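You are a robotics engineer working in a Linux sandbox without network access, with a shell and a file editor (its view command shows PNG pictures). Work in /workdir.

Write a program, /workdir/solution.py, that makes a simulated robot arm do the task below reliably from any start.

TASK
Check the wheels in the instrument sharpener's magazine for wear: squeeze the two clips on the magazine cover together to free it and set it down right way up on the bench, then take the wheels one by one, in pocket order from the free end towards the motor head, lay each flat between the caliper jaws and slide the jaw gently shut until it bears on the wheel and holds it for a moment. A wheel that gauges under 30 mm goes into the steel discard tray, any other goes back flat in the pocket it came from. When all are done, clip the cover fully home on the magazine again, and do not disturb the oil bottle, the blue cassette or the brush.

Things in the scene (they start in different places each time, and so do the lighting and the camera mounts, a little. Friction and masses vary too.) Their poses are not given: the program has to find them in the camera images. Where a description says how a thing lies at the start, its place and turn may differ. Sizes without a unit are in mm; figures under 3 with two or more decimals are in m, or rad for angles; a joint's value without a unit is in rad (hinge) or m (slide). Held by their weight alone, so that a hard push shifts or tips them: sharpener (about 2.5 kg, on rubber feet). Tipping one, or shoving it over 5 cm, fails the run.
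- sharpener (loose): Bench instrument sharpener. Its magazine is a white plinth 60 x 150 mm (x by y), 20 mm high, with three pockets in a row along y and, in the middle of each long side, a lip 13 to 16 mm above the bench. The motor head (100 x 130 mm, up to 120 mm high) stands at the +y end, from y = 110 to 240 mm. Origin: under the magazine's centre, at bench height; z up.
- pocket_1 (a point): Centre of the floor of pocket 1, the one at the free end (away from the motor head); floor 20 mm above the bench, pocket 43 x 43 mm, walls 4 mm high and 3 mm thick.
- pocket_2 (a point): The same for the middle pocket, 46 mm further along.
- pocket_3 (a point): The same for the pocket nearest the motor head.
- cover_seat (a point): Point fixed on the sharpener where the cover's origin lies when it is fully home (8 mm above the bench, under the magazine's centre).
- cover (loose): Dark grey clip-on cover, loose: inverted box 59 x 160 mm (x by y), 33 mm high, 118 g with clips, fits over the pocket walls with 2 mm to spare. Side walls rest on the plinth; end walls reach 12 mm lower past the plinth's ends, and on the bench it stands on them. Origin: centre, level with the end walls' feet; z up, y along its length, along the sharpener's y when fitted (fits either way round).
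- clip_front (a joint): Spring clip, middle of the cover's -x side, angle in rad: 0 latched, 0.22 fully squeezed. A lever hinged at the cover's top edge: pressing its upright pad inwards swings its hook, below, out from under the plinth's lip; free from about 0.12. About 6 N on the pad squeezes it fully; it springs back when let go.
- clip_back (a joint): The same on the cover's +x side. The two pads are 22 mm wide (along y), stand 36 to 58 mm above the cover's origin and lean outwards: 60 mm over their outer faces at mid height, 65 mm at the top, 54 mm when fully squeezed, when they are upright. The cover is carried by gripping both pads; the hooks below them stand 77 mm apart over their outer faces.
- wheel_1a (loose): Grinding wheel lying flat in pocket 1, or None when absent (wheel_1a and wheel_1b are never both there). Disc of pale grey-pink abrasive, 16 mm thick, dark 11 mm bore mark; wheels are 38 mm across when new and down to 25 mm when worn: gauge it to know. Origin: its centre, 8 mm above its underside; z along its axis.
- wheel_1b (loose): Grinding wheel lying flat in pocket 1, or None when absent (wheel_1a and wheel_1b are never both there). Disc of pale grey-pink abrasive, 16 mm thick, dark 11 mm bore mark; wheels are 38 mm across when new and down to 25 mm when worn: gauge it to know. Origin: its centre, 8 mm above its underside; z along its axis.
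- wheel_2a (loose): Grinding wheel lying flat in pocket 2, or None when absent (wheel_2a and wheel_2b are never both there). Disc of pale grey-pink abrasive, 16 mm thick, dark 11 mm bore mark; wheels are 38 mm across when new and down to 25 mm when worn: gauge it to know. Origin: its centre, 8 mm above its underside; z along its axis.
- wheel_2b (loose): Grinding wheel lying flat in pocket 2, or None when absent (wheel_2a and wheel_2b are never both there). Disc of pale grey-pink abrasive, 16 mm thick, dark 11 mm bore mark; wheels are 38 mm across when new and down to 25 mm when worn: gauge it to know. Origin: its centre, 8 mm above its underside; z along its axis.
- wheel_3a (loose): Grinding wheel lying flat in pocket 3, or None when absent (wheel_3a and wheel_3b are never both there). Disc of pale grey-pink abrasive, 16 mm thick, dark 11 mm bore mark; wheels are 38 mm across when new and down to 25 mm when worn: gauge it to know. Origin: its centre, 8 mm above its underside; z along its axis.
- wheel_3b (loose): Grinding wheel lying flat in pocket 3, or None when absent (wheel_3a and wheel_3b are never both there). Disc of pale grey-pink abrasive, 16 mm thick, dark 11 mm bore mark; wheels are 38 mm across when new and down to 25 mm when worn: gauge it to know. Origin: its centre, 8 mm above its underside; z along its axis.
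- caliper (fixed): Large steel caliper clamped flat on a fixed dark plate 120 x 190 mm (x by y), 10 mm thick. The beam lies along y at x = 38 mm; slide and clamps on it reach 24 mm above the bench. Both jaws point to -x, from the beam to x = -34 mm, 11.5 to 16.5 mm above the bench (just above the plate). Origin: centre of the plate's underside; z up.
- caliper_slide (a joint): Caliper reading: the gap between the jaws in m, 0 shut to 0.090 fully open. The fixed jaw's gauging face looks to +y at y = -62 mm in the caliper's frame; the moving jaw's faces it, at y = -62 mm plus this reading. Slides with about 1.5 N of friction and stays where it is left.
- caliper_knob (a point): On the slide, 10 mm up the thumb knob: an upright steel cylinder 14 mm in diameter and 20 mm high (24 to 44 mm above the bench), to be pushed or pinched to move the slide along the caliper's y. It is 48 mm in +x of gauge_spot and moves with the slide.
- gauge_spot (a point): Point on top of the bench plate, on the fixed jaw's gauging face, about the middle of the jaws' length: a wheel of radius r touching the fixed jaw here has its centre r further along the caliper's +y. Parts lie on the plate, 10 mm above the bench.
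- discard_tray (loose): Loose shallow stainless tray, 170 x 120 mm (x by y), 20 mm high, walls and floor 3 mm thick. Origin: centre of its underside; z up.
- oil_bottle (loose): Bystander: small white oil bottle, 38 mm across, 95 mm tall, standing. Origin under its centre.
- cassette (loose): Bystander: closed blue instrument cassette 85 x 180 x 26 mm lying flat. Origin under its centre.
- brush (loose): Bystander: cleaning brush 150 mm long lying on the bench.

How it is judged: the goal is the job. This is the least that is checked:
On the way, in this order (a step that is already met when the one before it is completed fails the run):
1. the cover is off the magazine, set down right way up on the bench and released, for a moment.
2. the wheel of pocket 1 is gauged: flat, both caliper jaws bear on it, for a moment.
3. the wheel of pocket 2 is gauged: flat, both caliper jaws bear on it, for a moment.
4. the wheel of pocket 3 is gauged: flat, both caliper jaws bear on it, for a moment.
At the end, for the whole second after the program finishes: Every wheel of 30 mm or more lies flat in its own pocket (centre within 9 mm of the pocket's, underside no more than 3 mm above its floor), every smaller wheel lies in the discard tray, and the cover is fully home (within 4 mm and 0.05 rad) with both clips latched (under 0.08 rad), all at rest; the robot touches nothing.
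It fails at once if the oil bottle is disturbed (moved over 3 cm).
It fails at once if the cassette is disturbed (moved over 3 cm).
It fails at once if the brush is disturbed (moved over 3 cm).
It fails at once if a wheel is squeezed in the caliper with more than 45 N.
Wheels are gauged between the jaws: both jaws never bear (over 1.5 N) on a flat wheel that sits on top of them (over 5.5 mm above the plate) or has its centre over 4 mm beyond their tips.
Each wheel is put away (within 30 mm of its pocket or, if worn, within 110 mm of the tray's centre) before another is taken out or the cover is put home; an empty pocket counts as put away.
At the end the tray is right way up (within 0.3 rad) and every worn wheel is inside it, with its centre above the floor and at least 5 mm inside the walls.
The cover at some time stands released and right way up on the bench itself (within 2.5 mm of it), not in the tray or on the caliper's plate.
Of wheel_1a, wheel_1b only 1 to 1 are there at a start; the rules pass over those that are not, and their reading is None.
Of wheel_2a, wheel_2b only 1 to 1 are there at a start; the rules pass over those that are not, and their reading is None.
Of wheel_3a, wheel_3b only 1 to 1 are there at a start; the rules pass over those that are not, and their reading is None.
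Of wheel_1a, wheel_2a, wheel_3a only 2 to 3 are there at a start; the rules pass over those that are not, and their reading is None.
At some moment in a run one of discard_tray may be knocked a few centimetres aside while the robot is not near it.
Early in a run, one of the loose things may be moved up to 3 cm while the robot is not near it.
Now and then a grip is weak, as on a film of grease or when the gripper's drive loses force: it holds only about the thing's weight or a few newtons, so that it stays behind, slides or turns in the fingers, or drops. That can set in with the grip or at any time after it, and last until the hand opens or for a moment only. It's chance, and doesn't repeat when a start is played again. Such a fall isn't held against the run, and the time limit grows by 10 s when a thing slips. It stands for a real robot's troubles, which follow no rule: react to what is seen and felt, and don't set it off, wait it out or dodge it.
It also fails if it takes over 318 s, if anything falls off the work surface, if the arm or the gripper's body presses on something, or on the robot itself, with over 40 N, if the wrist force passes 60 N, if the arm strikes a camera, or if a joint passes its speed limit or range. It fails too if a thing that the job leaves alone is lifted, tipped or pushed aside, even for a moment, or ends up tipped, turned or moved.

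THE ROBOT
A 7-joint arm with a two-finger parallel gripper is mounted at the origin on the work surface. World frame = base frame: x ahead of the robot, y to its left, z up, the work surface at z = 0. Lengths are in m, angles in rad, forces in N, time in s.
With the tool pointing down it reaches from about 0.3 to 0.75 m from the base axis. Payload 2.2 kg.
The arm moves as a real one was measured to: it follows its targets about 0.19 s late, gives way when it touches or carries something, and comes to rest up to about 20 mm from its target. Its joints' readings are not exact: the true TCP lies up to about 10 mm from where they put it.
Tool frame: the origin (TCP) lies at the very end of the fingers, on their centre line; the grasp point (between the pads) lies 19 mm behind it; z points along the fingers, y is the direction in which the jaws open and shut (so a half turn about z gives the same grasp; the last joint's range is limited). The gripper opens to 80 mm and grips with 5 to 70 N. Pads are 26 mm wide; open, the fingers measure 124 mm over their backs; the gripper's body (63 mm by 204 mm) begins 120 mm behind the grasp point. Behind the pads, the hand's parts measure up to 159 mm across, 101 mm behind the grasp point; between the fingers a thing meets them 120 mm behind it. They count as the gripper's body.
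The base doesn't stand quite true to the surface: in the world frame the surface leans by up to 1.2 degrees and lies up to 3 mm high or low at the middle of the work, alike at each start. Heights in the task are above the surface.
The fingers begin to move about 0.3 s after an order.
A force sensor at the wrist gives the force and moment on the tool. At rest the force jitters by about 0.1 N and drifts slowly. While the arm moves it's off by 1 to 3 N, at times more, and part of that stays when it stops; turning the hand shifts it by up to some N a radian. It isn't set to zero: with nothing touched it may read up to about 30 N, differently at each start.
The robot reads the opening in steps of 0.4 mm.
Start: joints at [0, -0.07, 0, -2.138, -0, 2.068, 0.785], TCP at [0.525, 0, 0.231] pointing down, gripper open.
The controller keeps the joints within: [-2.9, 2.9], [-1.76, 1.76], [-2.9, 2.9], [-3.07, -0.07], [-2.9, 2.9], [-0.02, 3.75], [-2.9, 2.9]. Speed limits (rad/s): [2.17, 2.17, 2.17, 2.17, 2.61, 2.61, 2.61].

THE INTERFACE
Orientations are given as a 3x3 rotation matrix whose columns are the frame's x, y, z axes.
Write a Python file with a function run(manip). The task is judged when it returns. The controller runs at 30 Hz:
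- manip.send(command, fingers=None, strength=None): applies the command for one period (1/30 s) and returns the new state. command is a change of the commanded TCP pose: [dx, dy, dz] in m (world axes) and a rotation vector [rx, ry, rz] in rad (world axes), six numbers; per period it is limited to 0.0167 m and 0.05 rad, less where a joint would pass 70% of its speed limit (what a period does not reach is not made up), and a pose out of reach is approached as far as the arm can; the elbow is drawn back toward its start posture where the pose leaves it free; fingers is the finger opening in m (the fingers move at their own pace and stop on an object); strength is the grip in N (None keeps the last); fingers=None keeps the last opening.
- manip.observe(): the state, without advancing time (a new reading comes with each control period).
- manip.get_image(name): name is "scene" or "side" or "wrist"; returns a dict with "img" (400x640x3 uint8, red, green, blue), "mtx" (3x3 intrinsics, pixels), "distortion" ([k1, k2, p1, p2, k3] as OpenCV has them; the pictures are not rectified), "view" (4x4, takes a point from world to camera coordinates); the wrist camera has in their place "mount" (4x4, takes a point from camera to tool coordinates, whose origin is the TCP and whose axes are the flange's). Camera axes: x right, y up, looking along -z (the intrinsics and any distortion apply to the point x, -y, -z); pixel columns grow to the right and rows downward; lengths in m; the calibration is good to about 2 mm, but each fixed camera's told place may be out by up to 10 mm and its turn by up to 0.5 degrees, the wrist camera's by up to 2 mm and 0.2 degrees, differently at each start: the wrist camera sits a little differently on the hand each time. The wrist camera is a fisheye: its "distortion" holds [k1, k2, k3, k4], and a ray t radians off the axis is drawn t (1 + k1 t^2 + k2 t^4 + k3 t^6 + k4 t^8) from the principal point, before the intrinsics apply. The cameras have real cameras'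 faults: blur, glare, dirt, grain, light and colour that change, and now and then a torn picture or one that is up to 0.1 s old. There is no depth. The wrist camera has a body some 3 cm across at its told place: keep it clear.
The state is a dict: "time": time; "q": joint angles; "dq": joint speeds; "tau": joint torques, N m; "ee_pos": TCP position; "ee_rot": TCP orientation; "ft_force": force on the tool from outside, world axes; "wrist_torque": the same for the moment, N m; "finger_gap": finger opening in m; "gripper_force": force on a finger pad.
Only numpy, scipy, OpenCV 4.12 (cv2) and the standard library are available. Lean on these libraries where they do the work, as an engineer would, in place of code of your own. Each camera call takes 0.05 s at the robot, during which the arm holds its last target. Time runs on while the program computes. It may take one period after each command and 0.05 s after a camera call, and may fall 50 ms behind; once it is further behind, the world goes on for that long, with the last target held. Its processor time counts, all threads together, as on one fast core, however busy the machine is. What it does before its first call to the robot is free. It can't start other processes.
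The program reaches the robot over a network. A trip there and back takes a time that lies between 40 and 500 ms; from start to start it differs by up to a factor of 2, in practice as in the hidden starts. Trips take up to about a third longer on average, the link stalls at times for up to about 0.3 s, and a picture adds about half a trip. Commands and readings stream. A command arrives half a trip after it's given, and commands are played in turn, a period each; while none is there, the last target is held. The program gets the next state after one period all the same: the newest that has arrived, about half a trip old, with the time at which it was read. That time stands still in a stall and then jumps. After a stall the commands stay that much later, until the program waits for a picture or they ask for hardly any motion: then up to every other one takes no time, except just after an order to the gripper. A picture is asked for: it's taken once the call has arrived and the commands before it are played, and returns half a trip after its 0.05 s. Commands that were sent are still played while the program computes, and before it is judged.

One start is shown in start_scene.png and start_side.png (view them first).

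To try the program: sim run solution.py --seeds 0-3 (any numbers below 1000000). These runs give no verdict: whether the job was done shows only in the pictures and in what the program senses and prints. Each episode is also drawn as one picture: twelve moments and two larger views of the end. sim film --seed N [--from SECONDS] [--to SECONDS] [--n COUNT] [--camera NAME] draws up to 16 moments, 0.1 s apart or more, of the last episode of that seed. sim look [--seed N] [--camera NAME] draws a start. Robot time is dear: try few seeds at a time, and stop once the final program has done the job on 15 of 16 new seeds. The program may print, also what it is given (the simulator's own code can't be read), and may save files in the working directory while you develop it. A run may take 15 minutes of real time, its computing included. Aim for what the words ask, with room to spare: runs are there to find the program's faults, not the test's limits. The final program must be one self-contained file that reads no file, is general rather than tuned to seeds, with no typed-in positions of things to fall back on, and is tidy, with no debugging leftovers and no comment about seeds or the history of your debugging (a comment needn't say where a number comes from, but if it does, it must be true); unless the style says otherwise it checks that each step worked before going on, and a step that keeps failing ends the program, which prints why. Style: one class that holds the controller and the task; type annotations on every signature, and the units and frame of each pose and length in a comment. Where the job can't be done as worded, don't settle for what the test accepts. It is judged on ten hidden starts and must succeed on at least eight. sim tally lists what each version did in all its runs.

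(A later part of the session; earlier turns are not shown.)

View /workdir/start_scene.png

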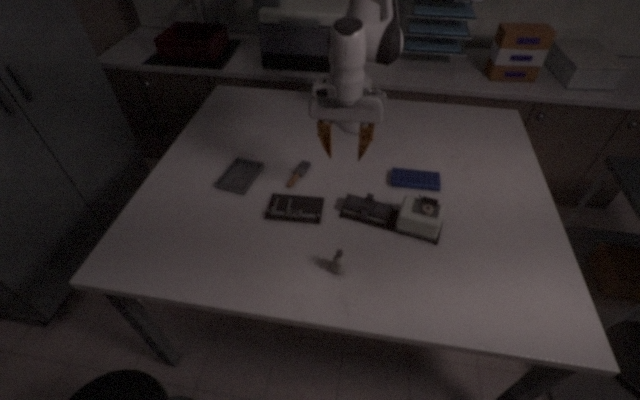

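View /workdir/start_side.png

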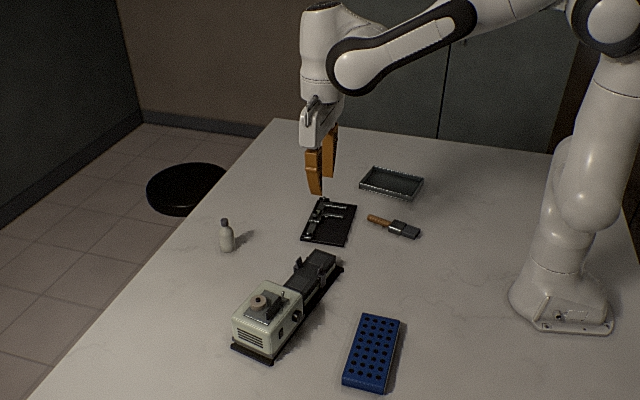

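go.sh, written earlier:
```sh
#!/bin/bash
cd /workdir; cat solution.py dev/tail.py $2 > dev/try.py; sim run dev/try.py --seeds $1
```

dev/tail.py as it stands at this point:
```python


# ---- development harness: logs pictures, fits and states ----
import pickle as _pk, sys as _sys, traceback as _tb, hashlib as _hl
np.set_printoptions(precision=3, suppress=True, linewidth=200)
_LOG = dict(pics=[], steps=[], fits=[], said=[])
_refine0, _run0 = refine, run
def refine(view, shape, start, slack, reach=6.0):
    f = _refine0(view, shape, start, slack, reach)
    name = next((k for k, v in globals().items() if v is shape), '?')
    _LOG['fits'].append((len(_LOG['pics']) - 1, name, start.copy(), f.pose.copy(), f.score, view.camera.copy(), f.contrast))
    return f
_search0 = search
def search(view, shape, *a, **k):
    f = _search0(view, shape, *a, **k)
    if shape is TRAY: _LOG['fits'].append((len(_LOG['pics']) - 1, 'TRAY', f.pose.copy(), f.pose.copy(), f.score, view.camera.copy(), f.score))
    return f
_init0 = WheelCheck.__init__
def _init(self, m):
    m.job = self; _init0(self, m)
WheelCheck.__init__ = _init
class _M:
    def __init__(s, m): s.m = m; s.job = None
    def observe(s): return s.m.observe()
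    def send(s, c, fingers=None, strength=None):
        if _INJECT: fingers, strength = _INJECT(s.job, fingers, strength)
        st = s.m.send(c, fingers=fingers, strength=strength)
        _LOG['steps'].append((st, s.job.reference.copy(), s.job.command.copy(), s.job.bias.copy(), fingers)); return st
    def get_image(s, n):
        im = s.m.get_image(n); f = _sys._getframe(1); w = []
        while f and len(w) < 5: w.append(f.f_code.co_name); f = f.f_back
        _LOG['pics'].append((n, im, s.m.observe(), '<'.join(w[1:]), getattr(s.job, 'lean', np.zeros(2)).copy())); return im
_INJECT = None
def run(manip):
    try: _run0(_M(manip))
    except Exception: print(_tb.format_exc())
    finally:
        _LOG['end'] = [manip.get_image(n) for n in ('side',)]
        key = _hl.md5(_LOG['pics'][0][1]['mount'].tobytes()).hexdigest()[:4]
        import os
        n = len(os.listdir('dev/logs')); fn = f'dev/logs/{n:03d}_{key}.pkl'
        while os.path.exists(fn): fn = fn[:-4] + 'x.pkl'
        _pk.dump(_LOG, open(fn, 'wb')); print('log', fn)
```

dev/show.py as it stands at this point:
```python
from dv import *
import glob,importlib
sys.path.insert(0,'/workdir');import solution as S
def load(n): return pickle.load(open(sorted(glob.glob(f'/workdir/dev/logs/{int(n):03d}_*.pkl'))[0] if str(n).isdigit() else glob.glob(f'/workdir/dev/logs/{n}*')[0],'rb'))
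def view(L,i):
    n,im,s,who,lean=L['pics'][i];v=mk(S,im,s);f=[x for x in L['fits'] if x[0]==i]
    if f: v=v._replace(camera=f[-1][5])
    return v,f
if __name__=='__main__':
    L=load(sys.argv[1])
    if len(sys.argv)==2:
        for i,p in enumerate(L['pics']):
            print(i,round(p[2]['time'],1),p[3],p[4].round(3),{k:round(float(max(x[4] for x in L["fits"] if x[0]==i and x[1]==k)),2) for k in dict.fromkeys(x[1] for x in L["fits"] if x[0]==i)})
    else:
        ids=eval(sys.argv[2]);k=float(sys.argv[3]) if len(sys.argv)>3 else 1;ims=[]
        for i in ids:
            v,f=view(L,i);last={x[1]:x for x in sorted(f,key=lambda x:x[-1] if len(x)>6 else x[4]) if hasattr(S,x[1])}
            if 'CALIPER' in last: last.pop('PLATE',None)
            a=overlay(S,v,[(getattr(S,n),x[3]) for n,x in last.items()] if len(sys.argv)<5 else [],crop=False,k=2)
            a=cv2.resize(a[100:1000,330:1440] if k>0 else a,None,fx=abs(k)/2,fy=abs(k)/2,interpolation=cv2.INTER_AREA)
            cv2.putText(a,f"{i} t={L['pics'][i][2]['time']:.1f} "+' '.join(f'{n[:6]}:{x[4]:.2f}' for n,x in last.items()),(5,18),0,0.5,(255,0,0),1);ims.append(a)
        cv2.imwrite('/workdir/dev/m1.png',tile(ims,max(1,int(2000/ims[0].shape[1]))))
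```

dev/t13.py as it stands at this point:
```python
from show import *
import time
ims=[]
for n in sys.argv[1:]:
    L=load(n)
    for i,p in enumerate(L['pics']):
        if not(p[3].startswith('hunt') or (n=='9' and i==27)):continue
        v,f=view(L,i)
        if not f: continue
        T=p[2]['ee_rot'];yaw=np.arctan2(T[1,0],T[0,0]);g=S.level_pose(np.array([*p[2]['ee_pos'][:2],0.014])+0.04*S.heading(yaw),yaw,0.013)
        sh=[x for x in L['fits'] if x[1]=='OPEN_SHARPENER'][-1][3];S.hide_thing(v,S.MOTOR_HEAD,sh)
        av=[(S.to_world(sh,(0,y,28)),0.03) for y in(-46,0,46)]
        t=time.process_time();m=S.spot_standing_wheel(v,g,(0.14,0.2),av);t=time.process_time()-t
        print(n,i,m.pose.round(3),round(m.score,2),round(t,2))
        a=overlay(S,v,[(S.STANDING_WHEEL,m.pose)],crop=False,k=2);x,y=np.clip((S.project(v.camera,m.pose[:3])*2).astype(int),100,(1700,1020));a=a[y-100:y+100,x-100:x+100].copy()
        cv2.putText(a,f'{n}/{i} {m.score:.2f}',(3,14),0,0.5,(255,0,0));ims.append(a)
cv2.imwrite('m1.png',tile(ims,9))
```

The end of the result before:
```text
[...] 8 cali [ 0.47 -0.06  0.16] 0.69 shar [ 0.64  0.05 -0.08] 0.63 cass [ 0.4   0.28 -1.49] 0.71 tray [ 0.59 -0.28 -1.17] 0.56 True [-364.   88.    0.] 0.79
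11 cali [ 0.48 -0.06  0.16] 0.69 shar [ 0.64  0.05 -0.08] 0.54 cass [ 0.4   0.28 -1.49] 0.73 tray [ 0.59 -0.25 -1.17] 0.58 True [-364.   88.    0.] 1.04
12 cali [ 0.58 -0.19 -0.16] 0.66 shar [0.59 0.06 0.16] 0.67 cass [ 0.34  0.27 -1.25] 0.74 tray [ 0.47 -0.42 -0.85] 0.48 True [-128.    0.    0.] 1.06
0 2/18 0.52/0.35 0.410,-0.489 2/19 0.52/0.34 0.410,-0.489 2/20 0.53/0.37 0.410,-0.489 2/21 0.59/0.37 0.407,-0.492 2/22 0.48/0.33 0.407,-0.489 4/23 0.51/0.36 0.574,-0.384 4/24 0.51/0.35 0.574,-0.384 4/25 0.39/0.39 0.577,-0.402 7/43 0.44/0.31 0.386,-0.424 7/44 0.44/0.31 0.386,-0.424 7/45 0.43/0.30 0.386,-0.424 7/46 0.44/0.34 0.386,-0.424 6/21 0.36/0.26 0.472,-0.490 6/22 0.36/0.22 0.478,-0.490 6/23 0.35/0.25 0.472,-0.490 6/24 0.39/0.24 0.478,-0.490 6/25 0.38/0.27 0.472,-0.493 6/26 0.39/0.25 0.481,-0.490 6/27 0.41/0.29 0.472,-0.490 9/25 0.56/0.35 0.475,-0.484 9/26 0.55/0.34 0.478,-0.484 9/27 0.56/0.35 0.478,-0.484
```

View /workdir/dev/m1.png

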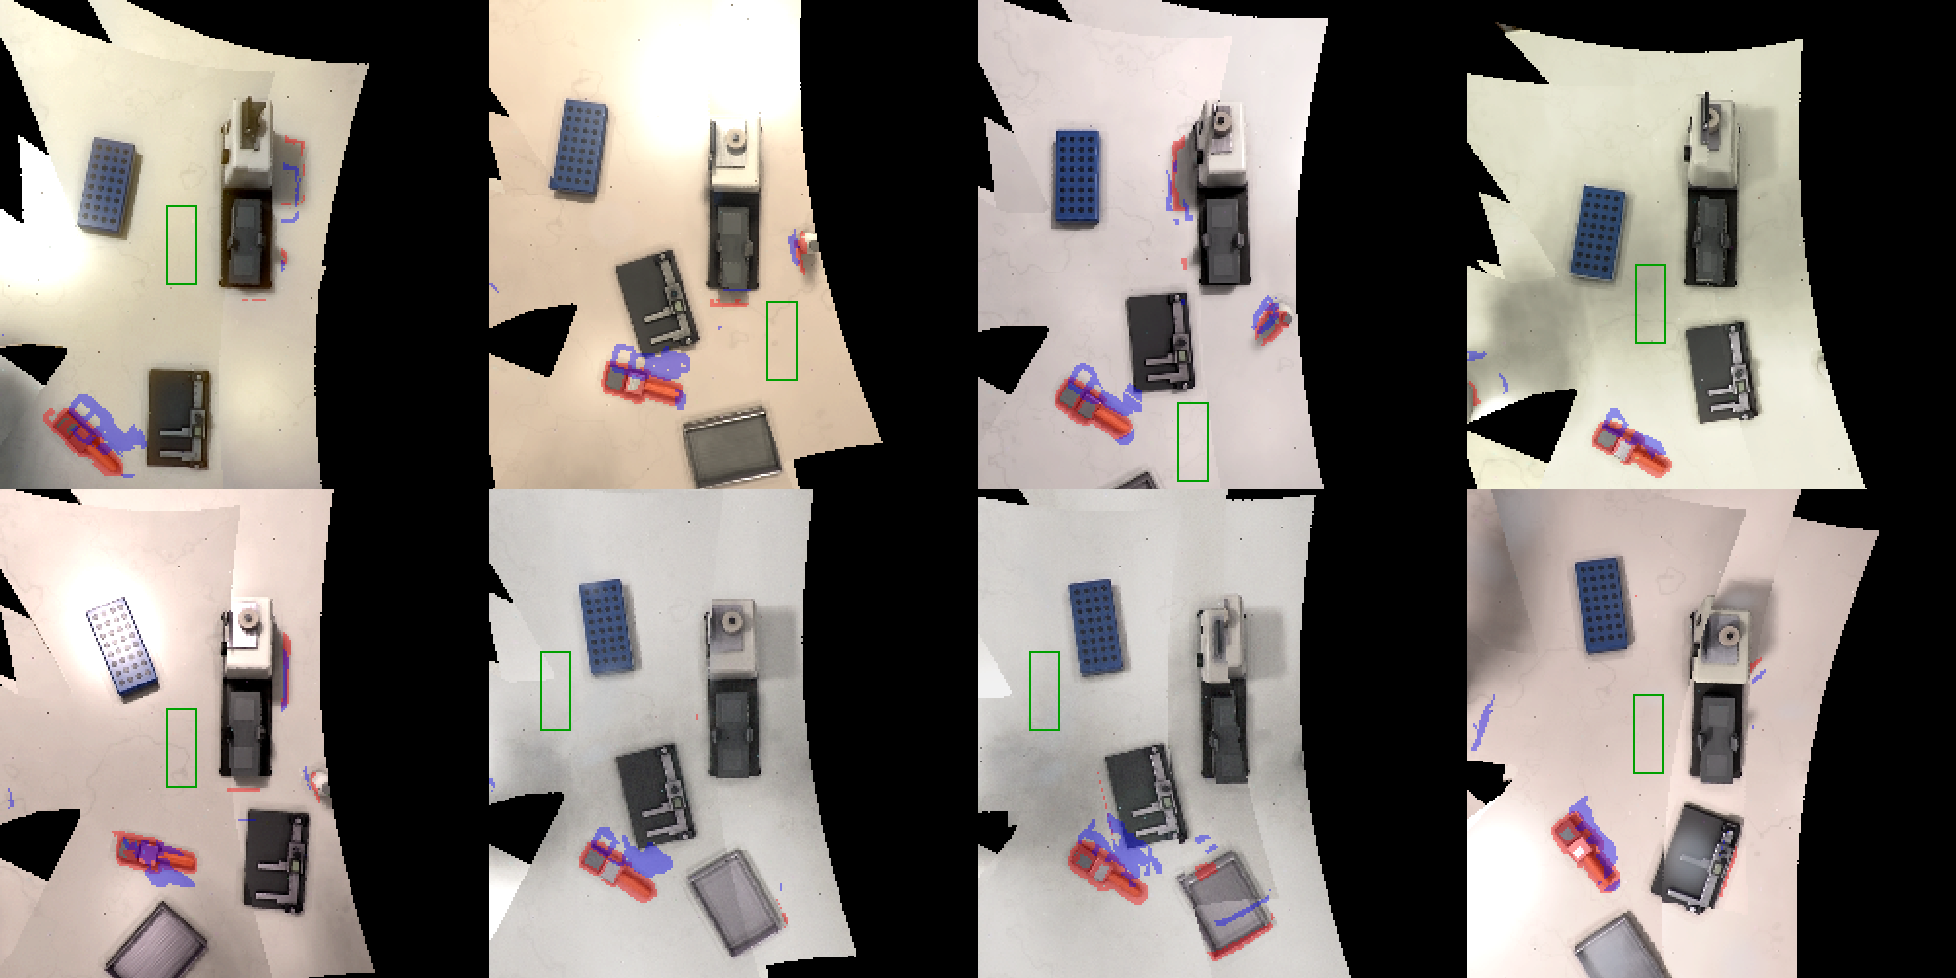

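```bash
cd /workdir/dev; python3 - <<'E'
s=open('tail.py').read()
s=s.replace("        _pk.dump(_LOG","""        for p in _LOG['pics']: p[1]['img'] = cv2.imencode('.png', p[1]['img'], [cv2.IMWRITE_PNG_COMPRESSION, 1])[1]
        _LOG['steps'] = _LOG['steps'][::2]
        _pk.dump(_LOG""")
open('tail.py','w').write(s)
s=open('show.py').read()
s=s.replace("def load(n): return","def load(n):\n    L=load0(n)\n    for p in L['pics']:\n        if p[1]['img'].ndim<3: p[1]['img']=cv2.imdecode(p[1]['img'],1)\n    return L\ndef load0(n): return")
open('show.py','w').write(s)
E
cat > stand.py <<'E'

_lay0 = WheelCheck.lay_wheel
_S = dict(done=set(), n=0)
def _lay(self, places):
    key = len([p for p in self.other_wheels if p not in POCKETS])
    if key in _S['done'] or places[0] != GAUGE_PLACE: return _lay0(self, places)
    _S['done'].add(key); _S['n'] += 1
    caliper = self.poses['caliper']; spot = to_world(caliper, (-110, 40, 0) if _S['n'] == 1 else (-22, 55, 10))
    yaw = reachable_yaw(spot, caliper[5] + np.pi / 2)
    self.travel(spot + 0.1 * UP, yaw)
    self.move(spot + 0.1 * UP, lean=1.25 * heading(yaw - np.pi / 2)[:2])
    self.move(spot + (0.022 + self.wheel[6]) * UP, lean=1.25 * heading(yaw - np.pi / 2)[:2]); self.settle(5 * MM)
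    self.say('DEV standing the wheel'); self.let_go_of_wheel(None); self.wait(0.5)
    self.rise(self.tcp()[2] + 0.08); self.move(self.reference[:3] + 0.01 * UP)
WheelCheck.lay_wheel = _lay
E
cd ..; time dev/go.sh 8 dev/stand.py
```

```text
seed 8: ran (202.07 s, 3.72 s of it while the program computed)
  peaks (forces smoothed over 0.04 s; joint_speed as a share of its limit): {'wrist_N': 8.22, 'joint_speed': 0.58}
  printed:
      9.6 s  caliper at [ 0.579 -0.186] m, turned -0.16 rad
      9.6 s  sharpener at [0.595 0.064] m, turned 0.16 rad
      9.6 s  cassette at [0.335 0.275] m, turned -1.25 rad
      9.6 s  tray at [ 0.474 -0.421] m, turned -0.85 rad
     31.5 s  the cover stands on the bench
     51.8 s  DEV standing the wheel
     64.0 s  found the wheel flat at [ 0.489 -0.156  0.008] m
     89.5 s  the jaws hold the wheel with 7.4 N at 26.2 mm
    107.4 s  wheel 1 gauged 26.2 mm and lies in the tray at [ 46.7 -24.5] mm
    125.8 s  DEV standing the wheel
    137.8 s  found the wheel flat at [ 0.584 -0.161  0.017] m
    162.8 s  the jaws hold the wheel with 7.3 N at 27.2 mm
    179.7 s  wheel 2 gauged 27.2 mm and lies in the tray at [-42.  -18.3] mm
    179.7 s  pocket 3 is empty
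    193.8 s  DBG ends [[-0.6, -77.3, 18.5], [-0.5, 82.7, 20.0]]
    195.1 s  DBG ends [[0.1, -80.2, 17.9], [0.0, 79.8, 18.1]]
    199.7 s  the cover is [ 0.8 -1.5  0.2] mm from home, its clips are pressed in by [ 0.1 -0.1] mm
    199.7 s  done
    log dev/logs/014_23f1.pkl
seed 8 drawn, picture: /workdir/pics/film_17_8.png
1 run

real	2m28.936s
user	0m0.023s
sys	0m0.014s
```

```bash
cd /workdir/dev; python3 - <<'E'
s=open('stand.py').read()
s=s.replace('1.25','1.22').replace("self.settle(5 * MM)\n","self.settle(5 * MM)\n    self.feel(spot, 0.02, 2.5); self.ease_off()\n")
s+='''
_g0 = WheelCheck.shut_jaw
def _shut(self):
    if _S['n'] >= 2: raise RuntimeError('DEV end')
    _S['done'].clear(); self.wheel_place = POCKETS[0]._replace(thing='caliper', spot_mm=GAUGE_PLACE.spot_mm)
    self.pick_wheel(0); self.lay_wheel([GAUGE_PLACE]); self.transfer_wheel([GAUGE_PLACE]); raise RuntimeError('DEV end')
WheelCheck.shut_jaw = _shut
'''
open('stand.py','w').write(s)
E
cd ..; time dev/go.sh 8 dev/stand.py
```

```text
seed 8: ran (91.35 s, 3.13 s of it while the program computed)
  peaks (forces smoothed over 0.04 s; joint_speed as a share of its limit): {'wrist_N': 4.75, 'joint_speed': 0.58}
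  printed:
      9.6 s  caliper at [ 0.579 -0.186] m, turned -0.16 rad
      9.6 s  sharpener at [0.595 0.064] m, turned 0.16 rad
      9.6 s  cassette at [0.335 0.275] m, turned -1.25 rad
      9.6 s  tray at [ 0.474 -0.421] m, turned -0.85 rad
     31.5 s  the cover stands on the bench
     53.4 s  DEV standing the wheel
     89.2 s  stopped: cannot find the wheel anywhere near where it fell
    log dev/logs/015_23f1.pkl
seed 8 drawn, picture: /workdir/pics/film_18_8.png
1 run

real	1m8.326s
user	0m0.026s
sys	0m0.012s
```

```bash
cd /workdir/dev; python3 show.py 15 | cut -c1-130 | tail -22; cat > t13.py <<'E'
from show import *
ims=[]
n=sys.argv[1];L=load(n);r=float(sys.argv[2])
for i,p in enumerate(L['pics']):
    if not(p[3].startswith('hunt') or p[3].startswith('fix')):continue
    v,f=view(L,i)
    if not f: continue
    T=p[2]['ee_rot'];yaw=np.arctan2(T[1,0],T[0,0]);g=S.level_pose(np.array([*p[2]['ee_pos'][:2],0.014])+0.05*S.heading(yaw),yaw,r)
    m=S.spot_standing_wheel(v,g,(0.14,0.2))
    print(n,i,m.pose.round(3),round(m.score,2))
    c=np.log(cv2.GaussianBlur(v.colour.astype(np.float32),(0,0),2)+10);R,G,B=cv2.split(c-np.median(c[v.clear>0],axis=0))
    pk=R-G-0.7*np.abs(G-B-0.01)+0.2*np.minimum(R+0.7,0)
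    b=cv2.applyColorMap(np.uint8(np.clip(128+pk*1500,0,255)),cv2.COLORMAP_JET);b[v.clear==0]=0
    a=overlay(S,v,[(S.STANDING_WHEEL,m.pose)],crop=False,k=1)
    cv2.putText(a,f'{n}/{i} {m.score:.2f}',(153,74),0,0.5,(255,0,0));ims.append(np.vstack([a[50:400,150:750],b[50:400,150:750]]))
cv2.imwrite('m1.png',tile(ims[:3],3))
E
python3 t13.py 15 0.0135
```

View /workdir/dev/m1.png

```text
12 19.2 find_cover<take_cover_off<do_job<run [-0.017 -0.   ] {'COVER': 0.99}
13 24.5 park_cover<take_cover_off<do_job<run [-0.017 -0.   ] {'COVER': 0.75}
14 31.5 find_cover<take_cover_off<do_job<run [-0.017 -0.   ] {'COVER': 0.98}
15 34.1 locate<look_at_place<take_stock<do_job [-0.017 -0.   ] {'OPEN_SHARPENER': 0.98, 'BORE': 0.93}
16 35.5 locate<look_at_place<take_stock<do_job [-0.017 -0.   ] {'OPEN_SHARPENER': 0.96, 'BORE': 0.33}
17 37.7 locate<look_at_place<find_wheel<transfer_wheel [-0.017 -0.   ] {'OPEN_SHARPENER': 0.98, 'BORE': 0.93}
18 62.7 hunt_wheel<find_wheel<transfer_wheel<gauge_wheel [-0.017 -0.   ] {'BORE': 0.8}
19 64.3 fix_standing_wheel<hunt_wheel<find_wheel<transfer_wheel [-0.017 -0.   ] {'?': 0.18}
20 65.9 hunt_wheel<find_wheel<transfer_wheel<gauge_wheel [-0.017 -0.   ] {'BORE': 0.73}
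21 67.9 hunt_wheel<find_wheel<transfer_wheel<gauge_wheel [-0.017 -0.   ] {}
22 68.0 hunt_wheel<find_wheel<transfer_wheel<gauge_wheel [-0.017 -0.   ] {}
23 68.2 hunt_wheel<find_wheel<transfer_wheel<gauge_wheel [-0.017 -0.   ] {'BORE': 0.73}
24 70.1 fix_standing_wheel<hunt_wheel<find_wheel<transfer_wheel [-0.017 -0.   ] {'?': 0.27}
25 73.1 hunt_wheel<find_wheel<transfer_wheel<gauge_wheel [-0.017 -0.   ] {'BORE': 0.6}
26 76.2 hunt_wheel<find_wheel<transfer_wheel<gauge_wheel [-0.017 -0.   ] {'BORE': 0.67}
27 77.9 fix_standing_wheel<hunt_wheel<find_wheel<transfer_wheel [-0.017 -0.   ] {'?': 0.36}
28 80.0 hunt_wheel<find_wheel<transfer_wheel<gauge_wheel [-0.017 -0.   ] {}
29 80.1 hunt_wheel<find_wheel<transfer_wheel<gauge_wheel [-0.017 -0.   ] {}
30 80.2 hunt_wheel<find_wheel<transfer_wheel<gauge_wheel [-0.017 -0.   ] {'BORE': 0.6}
31 82.8 hunt_wheel<find_wheel<transfer_wheel<gauge_wheel [-0.017 -0.   ] {'BORE': 0.67}
32 85.8 hunt_wheel<find_wheel<transfer_wheel<gauge_wheel [-0.017 -0.   ] {'BORE': 0.73}
33 89.2 hunt_wheel<find_wheel<transfer_wheel<gauge_wheel [-0.017 -0.   ] {'BORE': 0.53}
15 18 [ 0.655 -0.08   0.014  0.     0.     1.307  0.014] 0.48
15 19 [ 0.312 -0.147  0.014  0.     0.     2.305  0.014] 0.44
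15 20 [ 0.344 -0.219  0.014  0.     0.     3.909  0.014] 0.34
15 23 [ 0.66  -0.076  0.014  0.     0.     4.313  0.014] 0.55
15 24 [ 0.498 -0.133  0.014  0.     0.     1.408  0.014] 0.57
15 25 [ 0.424 -0.243  0.014  0.     0.     3.71   0.014] 0.36
15 26 [ 0.64  -0.082  0.014  0.     0.     1.314  0.014] 0.47
15 27 [ 0.662 -0.081  0.014  0.     0.     1.313  0.014] 0.53
15 30 [ 0.455 -0.297  0.014  0.     0.     2.309  0.014] 0.26
15 31 [ 0.315 -0.193  0.014  0.     0.     4.008  0.014] 0.25
15 32 [0.509 0.075 0.014 0.    0.    3.213 0.014] 0.31
15 33 [0.586 0.073 0.014 0.    0.    1.409 0.014] 0.51
```

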